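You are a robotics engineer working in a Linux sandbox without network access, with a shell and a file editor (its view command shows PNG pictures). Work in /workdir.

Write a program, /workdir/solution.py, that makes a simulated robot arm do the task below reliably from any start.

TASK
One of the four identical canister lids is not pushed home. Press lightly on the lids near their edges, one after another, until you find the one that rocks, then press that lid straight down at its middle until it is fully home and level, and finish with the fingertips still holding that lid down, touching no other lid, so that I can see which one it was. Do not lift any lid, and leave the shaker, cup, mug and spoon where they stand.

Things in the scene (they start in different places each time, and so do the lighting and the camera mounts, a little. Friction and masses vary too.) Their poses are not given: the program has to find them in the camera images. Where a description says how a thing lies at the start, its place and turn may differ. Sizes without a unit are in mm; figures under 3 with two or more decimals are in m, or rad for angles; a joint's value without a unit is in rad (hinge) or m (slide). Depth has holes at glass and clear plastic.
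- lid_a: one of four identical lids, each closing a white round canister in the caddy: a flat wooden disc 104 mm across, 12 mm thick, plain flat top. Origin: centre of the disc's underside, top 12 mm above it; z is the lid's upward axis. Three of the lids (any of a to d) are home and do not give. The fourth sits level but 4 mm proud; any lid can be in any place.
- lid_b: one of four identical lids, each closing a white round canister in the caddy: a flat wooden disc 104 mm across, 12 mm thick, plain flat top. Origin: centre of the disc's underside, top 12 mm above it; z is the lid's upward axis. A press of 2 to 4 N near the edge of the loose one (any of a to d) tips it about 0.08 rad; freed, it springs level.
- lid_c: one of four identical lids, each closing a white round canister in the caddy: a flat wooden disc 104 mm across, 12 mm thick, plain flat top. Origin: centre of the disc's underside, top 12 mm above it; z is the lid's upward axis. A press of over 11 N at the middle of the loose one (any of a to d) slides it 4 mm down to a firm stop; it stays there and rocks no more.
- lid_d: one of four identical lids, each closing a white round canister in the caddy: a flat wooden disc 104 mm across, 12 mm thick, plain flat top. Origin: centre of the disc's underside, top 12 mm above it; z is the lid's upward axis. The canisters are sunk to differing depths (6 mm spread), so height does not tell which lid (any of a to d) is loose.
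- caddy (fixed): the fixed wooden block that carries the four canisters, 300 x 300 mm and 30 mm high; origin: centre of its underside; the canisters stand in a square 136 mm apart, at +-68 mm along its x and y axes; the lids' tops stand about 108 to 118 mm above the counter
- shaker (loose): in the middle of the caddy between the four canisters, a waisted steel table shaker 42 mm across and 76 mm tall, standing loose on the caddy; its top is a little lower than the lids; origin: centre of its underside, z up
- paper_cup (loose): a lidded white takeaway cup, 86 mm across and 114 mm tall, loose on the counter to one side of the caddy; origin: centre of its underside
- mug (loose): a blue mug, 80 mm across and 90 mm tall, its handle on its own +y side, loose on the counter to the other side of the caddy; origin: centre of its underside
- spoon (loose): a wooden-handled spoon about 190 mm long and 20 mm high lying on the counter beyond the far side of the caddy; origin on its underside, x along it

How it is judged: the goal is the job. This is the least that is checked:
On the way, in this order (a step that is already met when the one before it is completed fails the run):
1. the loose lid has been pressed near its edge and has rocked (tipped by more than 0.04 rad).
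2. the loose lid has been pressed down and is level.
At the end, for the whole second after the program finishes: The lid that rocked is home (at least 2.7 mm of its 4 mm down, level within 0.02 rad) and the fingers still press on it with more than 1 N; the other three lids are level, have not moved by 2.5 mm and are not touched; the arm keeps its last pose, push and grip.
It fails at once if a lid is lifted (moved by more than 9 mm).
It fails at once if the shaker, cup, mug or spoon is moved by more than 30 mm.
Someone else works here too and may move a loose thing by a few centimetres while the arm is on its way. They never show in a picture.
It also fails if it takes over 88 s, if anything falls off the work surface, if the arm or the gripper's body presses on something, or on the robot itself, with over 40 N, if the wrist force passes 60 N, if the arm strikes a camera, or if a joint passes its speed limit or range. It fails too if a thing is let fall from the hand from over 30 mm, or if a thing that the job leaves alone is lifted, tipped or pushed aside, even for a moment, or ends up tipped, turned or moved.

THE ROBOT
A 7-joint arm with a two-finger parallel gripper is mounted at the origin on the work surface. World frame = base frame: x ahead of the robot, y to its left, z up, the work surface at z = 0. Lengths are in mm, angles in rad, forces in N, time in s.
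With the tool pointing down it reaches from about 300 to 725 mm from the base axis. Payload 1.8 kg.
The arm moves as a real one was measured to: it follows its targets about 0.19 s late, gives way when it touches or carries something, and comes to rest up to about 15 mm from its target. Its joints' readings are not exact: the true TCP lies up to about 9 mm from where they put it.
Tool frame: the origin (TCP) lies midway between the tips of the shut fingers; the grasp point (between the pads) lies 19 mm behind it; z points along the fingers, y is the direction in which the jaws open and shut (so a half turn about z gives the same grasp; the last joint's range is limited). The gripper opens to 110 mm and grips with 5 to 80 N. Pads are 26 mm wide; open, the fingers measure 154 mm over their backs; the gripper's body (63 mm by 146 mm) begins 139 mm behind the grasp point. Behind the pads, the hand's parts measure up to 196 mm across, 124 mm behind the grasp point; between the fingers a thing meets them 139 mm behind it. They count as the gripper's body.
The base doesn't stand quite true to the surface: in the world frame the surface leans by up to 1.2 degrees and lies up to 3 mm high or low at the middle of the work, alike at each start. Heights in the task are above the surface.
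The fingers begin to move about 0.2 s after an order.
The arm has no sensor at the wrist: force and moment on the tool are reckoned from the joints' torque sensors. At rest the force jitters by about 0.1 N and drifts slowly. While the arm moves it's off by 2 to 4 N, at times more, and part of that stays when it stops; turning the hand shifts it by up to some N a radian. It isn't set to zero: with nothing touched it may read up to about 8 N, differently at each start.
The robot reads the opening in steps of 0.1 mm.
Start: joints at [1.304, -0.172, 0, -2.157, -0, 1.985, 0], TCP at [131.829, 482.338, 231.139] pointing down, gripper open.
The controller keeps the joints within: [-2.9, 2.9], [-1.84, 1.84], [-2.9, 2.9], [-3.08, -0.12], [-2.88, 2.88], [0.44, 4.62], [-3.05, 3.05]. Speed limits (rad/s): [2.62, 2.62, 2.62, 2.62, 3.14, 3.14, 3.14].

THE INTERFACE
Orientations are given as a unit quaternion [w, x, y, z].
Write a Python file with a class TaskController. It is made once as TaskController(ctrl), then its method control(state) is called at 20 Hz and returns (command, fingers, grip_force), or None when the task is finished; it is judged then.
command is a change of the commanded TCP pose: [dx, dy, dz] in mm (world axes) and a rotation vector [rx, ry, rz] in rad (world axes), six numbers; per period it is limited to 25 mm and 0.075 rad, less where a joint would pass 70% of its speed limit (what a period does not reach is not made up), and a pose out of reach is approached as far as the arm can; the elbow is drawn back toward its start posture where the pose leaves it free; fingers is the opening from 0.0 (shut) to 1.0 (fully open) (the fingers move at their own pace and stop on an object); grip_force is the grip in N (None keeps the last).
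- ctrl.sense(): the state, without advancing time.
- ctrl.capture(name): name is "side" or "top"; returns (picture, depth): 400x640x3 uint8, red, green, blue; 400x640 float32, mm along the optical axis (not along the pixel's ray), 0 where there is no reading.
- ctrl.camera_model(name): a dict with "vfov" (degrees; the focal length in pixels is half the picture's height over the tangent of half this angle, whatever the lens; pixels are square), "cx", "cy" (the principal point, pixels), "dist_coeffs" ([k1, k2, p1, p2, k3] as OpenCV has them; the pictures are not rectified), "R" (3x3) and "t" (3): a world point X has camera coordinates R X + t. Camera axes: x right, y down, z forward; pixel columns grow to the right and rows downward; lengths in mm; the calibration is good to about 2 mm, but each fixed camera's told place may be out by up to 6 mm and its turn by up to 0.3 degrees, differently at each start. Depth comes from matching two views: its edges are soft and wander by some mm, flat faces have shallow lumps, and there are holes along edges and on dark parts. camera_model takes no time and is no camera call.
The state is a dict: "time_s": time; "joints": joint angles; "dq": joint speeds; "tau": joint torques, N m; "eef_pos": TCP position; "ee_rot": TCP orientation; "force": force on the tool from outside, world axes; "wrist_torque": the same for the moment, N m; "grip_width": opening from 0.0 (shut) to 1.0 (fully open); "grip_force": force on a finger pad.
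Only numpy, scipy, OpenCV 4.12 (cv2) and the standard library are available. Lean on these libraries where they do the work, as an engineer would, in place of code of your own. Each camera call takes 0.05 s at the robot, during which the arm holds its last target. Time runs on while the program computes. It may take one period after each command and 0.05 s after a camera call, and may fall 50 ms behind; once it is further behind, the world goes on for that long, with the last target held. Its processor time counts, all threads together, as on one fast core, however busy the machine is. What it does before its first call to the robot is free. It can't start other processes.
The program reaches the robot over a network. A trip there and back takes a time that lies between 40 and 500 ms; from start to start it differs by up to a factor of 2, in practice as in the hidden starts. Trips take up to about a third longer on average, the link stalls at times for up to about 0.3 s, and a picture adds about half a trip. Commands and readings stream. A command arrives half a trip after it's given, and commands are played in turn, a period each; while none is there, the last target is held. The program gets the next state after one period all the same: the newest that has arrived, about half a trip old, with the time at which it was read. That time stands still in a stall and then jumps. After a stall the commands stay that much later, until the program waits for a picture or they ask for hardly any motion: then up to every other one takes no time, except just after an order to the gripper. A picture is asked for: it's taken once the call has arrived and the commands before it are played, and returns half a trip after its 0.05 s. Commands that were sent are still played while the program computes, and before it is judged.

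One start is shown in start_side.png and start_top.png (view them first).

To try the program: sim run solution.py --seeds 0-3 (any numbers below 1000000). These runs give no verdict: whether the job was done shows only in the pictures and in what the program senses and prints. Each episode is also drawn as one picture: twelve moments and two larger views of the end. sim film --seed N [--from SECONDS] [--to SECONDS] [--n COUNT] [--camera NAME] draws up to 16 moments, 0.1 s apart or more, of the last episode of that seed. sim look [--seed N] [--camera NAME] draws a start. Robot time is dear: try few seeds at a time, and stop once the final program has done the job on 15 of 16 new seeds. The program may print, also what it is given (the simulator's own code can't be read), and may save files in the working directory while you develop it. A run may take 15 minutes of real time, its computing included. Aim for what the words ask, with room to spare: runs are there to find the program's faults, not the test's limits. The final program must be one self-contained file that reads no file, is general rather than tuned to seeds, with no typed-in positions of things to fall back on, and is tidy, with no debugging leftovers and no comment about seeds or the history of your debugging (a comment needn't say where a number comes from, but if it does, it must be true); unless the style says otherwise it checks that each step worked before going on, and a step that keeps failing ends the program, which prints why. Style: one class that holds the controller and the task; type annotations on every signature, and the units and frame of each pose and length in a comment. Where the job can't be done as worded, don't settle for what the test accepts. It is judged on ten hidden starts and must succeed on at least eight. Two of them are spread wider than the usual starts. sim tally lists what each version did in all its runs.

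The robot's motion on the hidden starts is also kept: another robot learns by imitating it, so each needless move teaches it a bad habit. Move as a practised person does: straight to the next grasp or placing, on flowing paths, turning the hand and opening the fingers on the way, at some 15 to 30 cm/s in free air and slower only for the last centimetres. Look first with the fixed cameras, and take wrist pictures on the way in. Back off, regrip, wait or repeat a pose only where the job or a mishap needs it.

View /workdir/start_side.png

View /workdir/start_top.png

```bash
cd /workdir; ls -la; sim --help; sim run --help; sim film --help; sim look --help; nproc; python3 -V
```

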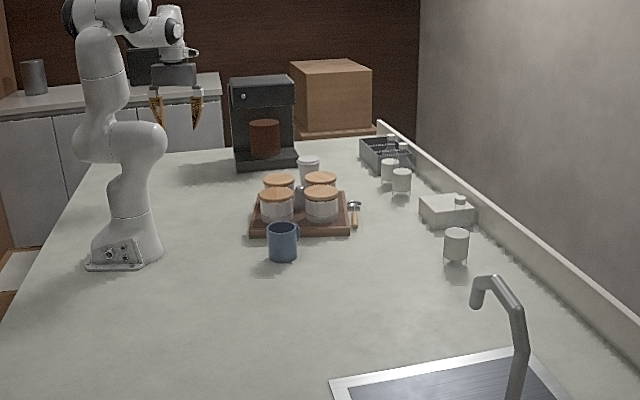

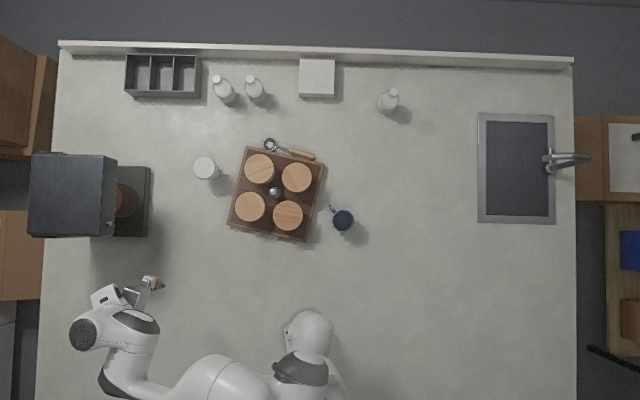

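```text
total 660
drwxr-xr-x  3 agent agent   4096 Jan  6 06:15 .
drwxr-xr-x 23 root  root    4096 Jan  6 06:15 ..
drwxr-xr-x  2 agent agent   4096 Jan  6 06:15 pics
-rw-r--r--  1 agent agent 354440 Jan  1  1970 start_side.png
-rw-r--r--  1 agent agent 306175 Jan  1  1970 start_top.png
usage: sim [-h] {run,look,film,tally} ...

positional arguments:
  {run,look,film,tally}

options:
  -h, --help            show this help message and exit
usage: sim run [-h] [--seeds SEEDS] [--film] program

positional arguments:
  program

options:
  -h, --help     show this help message and exit
  --seeds SEEDS
  --film
usage: sim film [-h] [--seed SEED] [--from START] [--to STOP] [--n N]
                [--camera CAMERA]

options:
  -h, --help       show this help message and exit
  --seed SEED
  --from START
  --to STOP
  --n N
  --camera CAMERA
usage: sim look [-h] [--seed SEED] [--camera CAMERA]

options:
  -h, --help       show this help message and exit
  --seed SEED
  --camera CAMERA
4
Python 3.13.15
```

```bash
cd /workdir; mkdir -p data; cat > grab.py <<'E'
import numpy as np, pickle, os, time
class TaskController:
    def __init__(s, ctrl):
        s.c=ctrl
    def control(s, st):
        d={'st':st}
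        for n in ('top','side'):
            d[n]=s.c.capture(n); d[n+'m']=s.c.camera_model(n)
            print(s.c.sense()['time_s'])
        d['top2']=s.c.capture('top')
        print(st, d['topm'], d['sidem'])
        pickle.dump(d,open('/workdir/data/g%d.pkl'%int(abs(d['topm']['t'][0])*1000),'wb'))
        return None
E
sim run grab.py --seeds 0-5; ls data pics; python3 -c "import cv2,scipy,matplotlib"
```

```text
seed 0: ran (2.63 s)
  peaks (forces smoothed over 0.04 s; joint_speed as a share of its limit): {'wrist_N': 0.05, 'joint_speed': 0.0}
  printed:
    0.3333
    0.7667
    {'time_s': 0.0, 'joints': array([ 1.30399006e+00, -1.72561806e-01, -7.31793551e-04, -2.15580862e+00,
            3.47076249e-08,  1.98525909e+00,  1.94205532e-05]), 'dq': array([-0.00246855, -0.00070502, -0.00230532, -0.0006355 ,  0.00098655,
            0.0039346 ,  0.00015886]), 'tau': array([  0.65375243, -28.72124333,   0.45134044,  25.78100108,
             1.16813603,   2.15784023,  -0.16814966]), 'eef_pos': array([132.31607941, 482.78125255, 232.00350648]), 'ee_rot': array([-6.60170187e-04,  7.95099045e-01,  6.06478766e-01,  7.61837616e-04]), 'force': array([ 2.10255577,  2.43826406, -3.98184525]), 'wrist_torque': array([ 0.31485528, -0.53849411, -0.16472501]), 'grip_force': 0.0, 'grip_width': 0.9995294117647058} {'vfov': 51.36956504610859, 'cx': 320.3378519491547, 'cy': 195.56418246964324, 'dist_coeffs': array([-0.03023888,  0.        ,  0.        ,  0.        ,  0.        ]), 'R': array([[-7.35093583e-03, -9.99972109e-01, -1.32118596e-03],
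           [-9.97359649e-01,  7.42717595e-03, -7.22396535e-02],
           [ 7.22474514e-02,  7.86668511e-04, -9.97386428e-01]]), 't': array([ -25.57074012,  516.19738288, 1501.69113468])} {'vfov': 42.01192927763206, 'cx': 314.8493975571783, 'cy': 204.82202727972268, 'dist_coeffs': array([-0.15623326,  0.        ,  0.        ,  0.        ,  0.        ]), 'R': array([[ 0.98018905, -0.19805708, -0.00167863],
           [-0.08029859, -0.38962358, -0.91746695],
           [ 0.18105679,  0.89942585, -0.39780847]]), 't': array([-508.29493417,  113.30294606, 1453.76690452])}
seed 1: ran (2.6 s)
  peaks (forces smoothed over 0.04 s; joint_speed as a share of its limit): {'wrist_N': 0.05, 'joint_speed': 0.0}
  printed:
    0.3083
    0.725
    {'time_s': 0.0, 'joints': array([ 1.30400247e+00, -1.72550439e-01, -7.49090686e-04, -2.15582096e+00,
            3.53841266e-06,  1.98529190e+00, -5.09495172e-06]), 'dq': array([-0.00209689,  0.00023884,  0.00254359,  0.00156317,  0.00130558,
            0.00200544,  0.00088699]), 'tau': array([  0.36669787, -26.99438045,   0.23250145,  26.18978122,
             0.74703058,   3.1951181 ,  -0.15294887]), 'eef_pos': array([132.31839549, 482.78580974, 231.99487889]), 'ee_rot': array([-6.65368994e-04,  7.95093441e-01,  6.06486104e-01,  7.63590642e-04]), 'force': array([-0.07972894, -3.46727708, -1.05760677]), 'wrist_torque': array([-0.16498815,  0.04093999, -0.14311674]), 'grip_force': 0.0, 'grip_width': 0.9995294117647058} {'vfov': 51.36956504610859, 'cx': 320.3378519491547, 'cy': 195.56418246964324, 'dist_coeffs': array([-0.03023888,  0.        ,  0.        ,  0.        ,  0.        ]), 'R': array([[-0.02017204, -0.99977889, -0.0059386 ],
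           [-0.9966132 ,  0.02058107, -0.07961503],
           [ 0.07971965,  0.00431249, -0.996808  ]]), 't': array([  -2.97834996,  511.86019859, 1520.40445847])} {'vfov': 42.01192927763206, 'cx': 314.8493975571783, 'cy': 204.82202727972268, 'dist_coeffs': array([-0.15623326,  0.        ,  0.        ,  0.        ,  0.        ]), 'R': array([[ 0.97656764, -0.21223204, -0.03568189],
           [-0.11866189, -0.39268325, -0.91198642],
           [ 0.17954106,  0.89485051, -0.40866561]]), 't': array([-499.74640606,  133.52447789, 1448.46720675])}
seed 2: ran (2.86 s)
  peaks (forces smoothed over 0.04 s; joint_speed as a share of its limit): {'wrist_N': 0.05, 'joint_speed': 0.0}
  printed:
    0.3583
    0.8833
    {'time_s': 0.0, 'joints': array([ 1.30401916e+00, -1.72550014e-01, -7.41113555e-04, -2.15580977e+00,
           -9.95579208e-06,  1.98530185e+00,  3.17092904e-06]), 'dq': array([ 0.00165729,  0.00125288,  0.00132262, -0.00248836,  0.00099184,
            0.00070864,  0.00010137]), 'tau': array([ -0.19953033, -28.529022  ,  -0.30756254,  26.67758104,
             0.47300338,   2.89501237,  -0.04780949]), 'eef_pos': array([132.31252921, 482.79591266, 232.00084802]), 'ee_rot': array([-6.66206745e-04,  7.95086850e-01,  6.06494728e-01,  7.75978147e-04]), 'force': array([-0.1715327 , -0.38165638, -3.72124404]), 'wrist_torque': array([ 0.11719448,  0.26704462, -0.03459032]), 'grip_force': 0.0, 'grip_width': 0.9995294117647058} {'vfov': 51.36956504610859, 'cx': 320.3378519491547, 'cy': 195.56418246964324, 'dist_coeffs': array([-0.03023888,  0.        ,  0.        ,  0.        ,  0.        ]), 'R': array([[ 0.0147886 , -0.99973091,  0.01787187],
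           [-0.99691283, -0.01612062, -0.07684359],
           [ 0.07711102, -0.01668029, -0.99688297]]), 't': array([ -36.95482044,  519.04981745, 1525.73407921])} {'vfov': 42.01192927763206, 'cx': 314.8493975571783, 'cy': 204.82202727972268, 'dist_coeffs': array([-0.15623326,  0.        ,  0.        ,  0.        ,  0.        ]), 'R': array([[ 0.97803243, -0.20844098,  0.00221805],
           [-0.08619614, -0.41408603, -0.90614733],
           [ 0.1897967 ,  0.88605029, -0.42295637]]), 't': array([-517.17129189,  113.7148233 , 1450.48851221])}
seed 3: ran (2.56 s)
  peaks (forces smoothed over 0.04 s; joint_speed as a share of its limit): {'wrist_N': 0.05, 'joint_speed': 0.0}
  printed:
    0.2917
    0.7167
    {'time_s': 0.0, 'joints': array([ 1.30400713e+00, -1.72552246e-01, -7.53501633e-04, -2.15581118e+00,
            2.02315821e-05,  1.98528536e+00,  7.08195894e-06]), 'dq': array([ 0.00033065,  0.00175448, -0.00070203, -0.00189661, -0.00023948,
           -0.00147012, -0.00023007]), 'tau': array([  0.47182251, -25.97592743,   0.31717015,  23.76568738,
             0.89599663,   2.16971248,  -0.04736976]), 'eef_pos': array([132.31415517, 482.78912691, 231.99983563]), 'ee_rot': array([-6.73284011e-04,  7.95099069e-01,  6.06478721e-01,  7.60728747e-04]), 'force': array([1.49832145, 0.75231998, 1.62113933]), 'wrist_torque': array([ 0.10538979, -0.12795173, -0.0458024 ]), 'grip_force': 0.0, 'grip_width': 0.9995294117647058} {'vfov': 51.36956504610859, 'cx': 320.3378519491547, 'cy': 195.56418246964324, 'dist_coeffs': array([-0.03023888,  0.        ,  0.        ,  0.        ,  0.        ]), 'R': array([[ 0.02332032, -0.99968978, -0.00874678],
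           [-0.99835204, -0.02282845, -0.05265034],
           [ 0.05243433,  0.00996019, -0.9985747 ]]), 't': array([ -15.89749891,  494.49831113, 1538.55506042])} {'vfov': 42.01192927763206, 'cx': 314.8493975571783, 'cy': 204.82202727972268, 'dist_coeffs': array([-0.15623326,  0.        ,  0.        ,  0.        ,  0.        ]), 'R': array([[ 9.78395592e-01, -2.06741397e-01,  2.45270145e-04],
           [-8.26878069e-02, -3.92403609e-01, -9.16068848e-01],
           [ 1.89485598e-01,  8.96257442e-01, -4.01020954e-01]]), 't': array([-496.07976454,  117.69463078, 1432.45993966])}
seed 4: ran (2.27 s)
  peaks (forces smoothed over 0.04 s; joint_speed as a share of its limit): {'wrist_N': 0.05, 'joint_speed': 0.0}
  printed:
    0.2333
    0.5583
    {'time_s': 0.0, 'joints': array([ 1.30400539e+00, -1.72549917e-01, -7.44615961e-04, -2.15580124e+00,
            6.12568035e-06,  1.98528452e+00, -1.98333290e-05]), 'dq': array([-6.61846007e-04, -7.81064179e-04, -1.36726382e-03, -3.61028918e-05,
            7.35271709e-04, -4.32832460e-04, -2.36655649e-04]), 'tau': array([ -1.99938555, -27.24931627,  -2.11571925,  26.06473608,
            -0.22529013,   3.19645094,  -0.28706551]), 'eef_pos': array([132.31575552, 482.79253689, 232.00330436]), 'ee_rot': array([-6.69587531e-04,  7.95087059e-01,  6.06494460e-01,  7.67807768e-04]), 'force': array([-4.58900509, -1.07366876, -0.99157233]), 'wrist_torque': array([-0.10093284,  0.70949669, -0.26020863]), 'grip_force': 0.0, 'grip_width': 0.9995294117647058} {'vfov': 51.36956504610859, 'cx': 320.3378519491547, 'cy': 195.56418246964324, 'dist_coeffs': array([-0.03023888,  0.        ,  0.        ,  0.        ,  0.        ]), 'R': array([[ 0.011911  , -0.9998276 , -0.01424443],
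           [-0.99653427, -0.0106965 , -0.08249263],
           [ 0.08232604,  0.01517763, -0.99648987]]), 't': array([ -15.6038801,  516.9019324, 1522.5545687])} {'vfov': 42.01192927763206, 'cx': 314.8493975571783, 'cy': 204.82202727972268, 'dist_coeffs': array([-0.15623326,  0.        ,  0.        ,  0.        ,  0.        ]), 'R': array([[ 0.98561728, -0.16873239, -0.00937866],
           [-0.07734329, -0.40105032, -0.91278511],
           [ 0.1502551 ,  0.90038215, -0.40833245]]), 't': array([-481.54524272,  116.09521088, 1490.7895185 ])}
seed 5: ran (2.69 s)
  peaks (forces smoothed over 0.04 s; joint_speed as a share of its limit): {'wrist_N': 0.05, 'joint_speed': 0.0}
  printed:
    0.3417
    0.7833
    {'time_s': 0.0, 'joints': array([ 1.30400806e+00, -1.72563068e-01, -7.47841018e-04, -2.15583010e+00,
            8.48183429e-06,  1.98526893e+00, -2.35899317e-05]), 'dq': array([-0.0011736 , -0.00190533,  0.00057238, -0.00067512,  0.00088079,
           -0.00312918, -0.0017102 ]), 'tau': array([ -0.41344063, -27.47746281,  -0.60238207,  26.3882395 ,
             1.27130405,   3.58693997,   0.50948367]), 'eef_pos': array([132.31096003, 482.7768413 , 231.99483825]), 'ee_rot': array([-6.61178302e-04,  7.95086370e-01,  6.06495389e-01,  7.54543444e-04]), 'force': array([-0.10881475, -2.62528224, -0.75441404]), 'wrist_torque': array([-0.7410874 , -0.11506535,  0.51675979]), 'grip_force': 0.0, 'grip_width': 0.9995294117647058} {'vfov': 51.36956504610859, 'cx': 320.3378519491547, 'cy': 195.56418246964324, 'dist_coeffs': array([-0.03023888,  0.        ,  0.        ,  0.        ,  0.        ]), 'R': array([[-0.01607171, -0.99981122,  0.01091868],
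           [-0.99752492,  0.01528545, -0.06863225],
           [ 0.0684524 , -0.0119947 , -0.99758228]]), 't': array([ -18.68659227,  504.05499887, 1516.14595188])} {'vfov': 42.01192927763206, 'cx': 314.8493975571783, 'cy': 204.82202727972268, 'dist_coeffs': array([-0.15623326,  0.        ,  0.        ,  0.        ,  0.        ]), 'R': array([[ 0.97587579, -0.21567621, -0.03391479],
           [-0.11578524, -0.37955898, -0.91789365],
           [ 0.18509516,  0.89967703, -0.39537454]]), 't': array([-489.47243801,  156.57426239, 1452.71943896])}
6 run
data:
g15603.pkl
g15897.pkl
g18686.pkl
g25570.pkl
g2978.pkl
g36954.pkl

pics:
Traceback (most recent call last):
  File "<string>", line 1, in <module>
    import cv2,scipy,matplotlib
ModuleNotFoundError: No module named 'matplotlib'
```

```bash
cd /workdir; cat > v.py <<'E'
import pickle,glob,cv2,numpy as np
def cloud(dep,m):
    h,w=dep.shape;f=h/2/np.tan(np.radians(m['vfov']/2))
    K=np.array([[f,0,m['cx']],[0,f,m['cy']],[0,0,1]])
    u,v=np.meshgrid(np.arange(w),np.arange(h))
    p=cv2.undistortPoints(np.stack([u,v],-1).reshape(-1,1,2).astype(float),K,np.array(m['dist_coeffs'])).reshape(h,w,2)
    P=np.dstack([p,np.ones((h,w))])*dep[...,None]
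    return (P-m['t'])@m['R']
if __name__=='__main__':
  rows=[]
  for f in sorted(glob.glob('data/g*.pkl')):
    d=pickle.load(open(f,'rb'));r=[]
    for n,(y,x) in (('top',(120,210)),('side',(130,230))):
        im,dep=d[n];X=cloud(dep,d[n+'m'])
        z=cv2.applyColorMap(np.clip((X[...,2]-80)*5,0,255).astype(np.uint8),cv2.COLORMAP_JET);z[dep==0]=0
        for a in (im[...,::-1],z): r.append(cv2.resize(a[y:y+140,x:x+180],None,fx=2,fy=2,interpolation=cv2.INTER_NEAREST))
    rows.append(np.hstack(r))
  cv2.imwrite('v.png',np.vstack(rows))
E
python3 v.py
```

View /workdir/v.png

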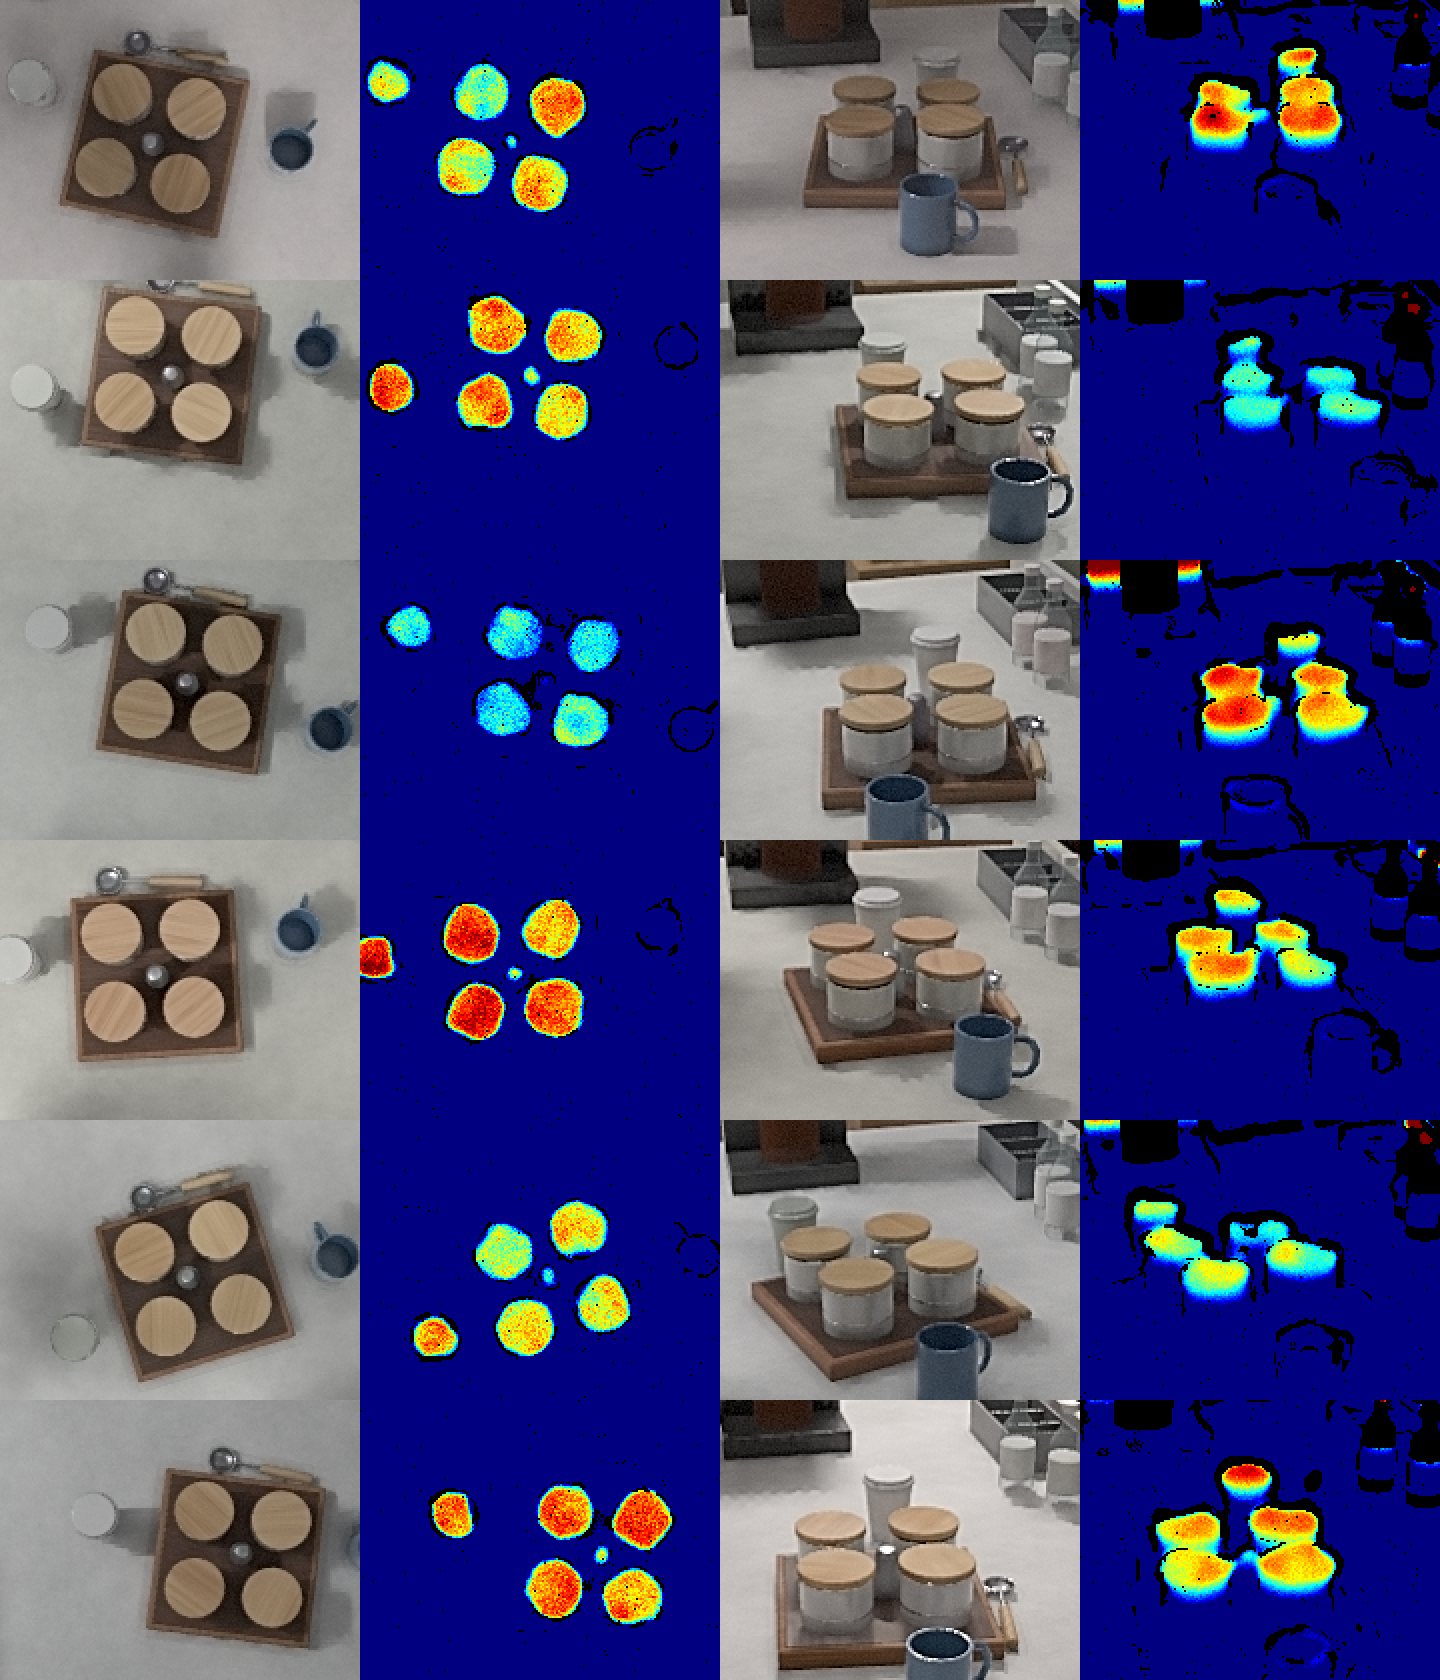

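```bash
cd /workdir; cat > p.py <<'E'
import pickle,glob,cv2,numpy as np
from v import cloud
for f in sorted(glob.glob('data/g*.pkl')):
    d=pickle.load(open(f,'rb'))
    for n in ('top','side'):
        im,dep=d[n];m=d[n+'m'];X=cloud(dep,m)
        k=(dep>0)&(abs(X[...,2])<25)&(X[...,0]>200)&(X[...,0]<800)&(abs(X[...,1])<450)
        P=X[k];A=np.c_[P[:,0]-550,P[:,1],np.ones(len(P))];w=np.ones(len(P),bool)
        for i in range(5):
            c=np.linalg.lstsq(A[w],P[w,2],rcond=None)[0];w=abs(A@c-P[:,2])<6
        print(n,np.round(c*[57.3,57.3,1],2),np.round(-m['R'].T@m['t']))
        if n=='top':
            h=X[...,2]-((X[...,0]-550)*c[0]+X[...,1]*c[1]+c[2])
            k=((h>90)&(h<135)&(dep>0)).astype(np.uint8)
            N,L,S,C=cv2.connectedComponentsWithStats(cv2.morphologyEx(k,cv2.MORPH_OPEN,np.ones((5,5))))
            hsv=cv2.cvtColor(im,cv2.COLOR_RGB2HSV)
            for i in range(1,N):
                if 200<S[i,4]<1000: print('   ',S[i,4],np.round(X[L==i].mean(0)),np.round(np.median(h[L==i]),1),np.median(hsv[L==i],0))
E
python3 p.py
```

```text
top [-0.62  0.18 -1.34] [ 390.  -33. 1560.]
    320 [630. 334. 106.] 108.2 [ 30.   4. 136.]
    562 [613. 166. 104.] 105.9 [ 15.  89. 123.]
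    623 [590.  32. 115.] 118.2 [ 16.  84. 144.]
    646 [482. 193. 109.] 109.0 [ 16.  83. 121.]
    618 [454.  62. 112.] 113.0 [ 15.  95. 125.]
side [-0.7   0.49  4.04] [  260. -1377.   710.]
top [-0.55 -0.05  6.2 ] [ 413.  -20. 1562.]
    623 [674. 149. 115.] 111.1 [ 17.  75. 186.]
    568 [657.  15. 113.] 108.6 [ 17.  77. 181.]
    388 [559. 329. 118.] 113.5 [ 39.   9. 193.]
    581 [537. 164. 115.] 109.8 [ 16.  84. 176.]
    527 [525.  31. 112.] 105.7 [ 17.  73. 183.]
side [-0.36  0.15 -6.15] [  224. -1340.   682.]
top [ -0.49   0.19 -13.45] [ 399.   -8. 1547.]
    353 [653. 272.  98.] 112.2 [ 75.   3. 168.]
    596 [638.  89.  96.] 110.4 [ 18.  70. 152.]
    532 [615. -49.  97.] 112.1 [ 18.  75. 145.]
    581 [503. 113.  96.] 109.4 [ 17.  80. 145.]
    581 [480. -23. 101.] 114.9 [ 17.  76. 147.]
side [-0.51  0.56  6.12] [  227. -1353.   701.]
top [-0.6   0.29 10.67] [ 406.  -31. 1535.]
    574 [619.  20. 114.] 104.5 [ 15.  76. 184.]
    601 [609. 160. 121.] 111.1 [ 14.  79. 184.]
    303 [572. 325. 123.] 112.4 [ 30.   4. 197.]
    644 [483.  18. 118.] 107.4 [ 14.  82. 181.]
    556 [476. 150. 122.] 111.6 [ 14.  86. 178.]
side [-0.7   0.35  2.35] [  244. -1364.   681.]
top [-0.64  0.5  -1.64] [ 389.  -20. 1556.]
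    620 [581. -10. 109.] 113.1 [ 18.  77. 176.]
    593 [542. 120. 106.] 106.9 [ 16.  91. 163.]
    558 [446. -51. 109.] 110.8 [ 17.  82. 158.]
    630 [410.  86. 110.] 110.8 [ 17.  82. 160.]
    340 [395. 243. 113.] 112.5 [ 45.  14. 143.]
side [-0.56  0.31 -5.3 ] [  244. -1350.   696.]
top [-0.2   0.12  7.65] [ 400.   -3. 1562.]
    567 [582.   2. 117.] 110.7 [ 16.  90. 143.]
    328 [572. 197. 116.] 109.1 [  0.   0. 163.]
    596 [ 571. -132.  119.] 113.2 [ 17.  79. 148.]
    605 [448.  17. 117.] 110.1 [ 15.  91. 141.]
    600 [ 436. -117.  114.] 106.5 [ 16.  84. 144.]
side [-0.26  0.37  3.52] [  240. -1346.   718.]
```

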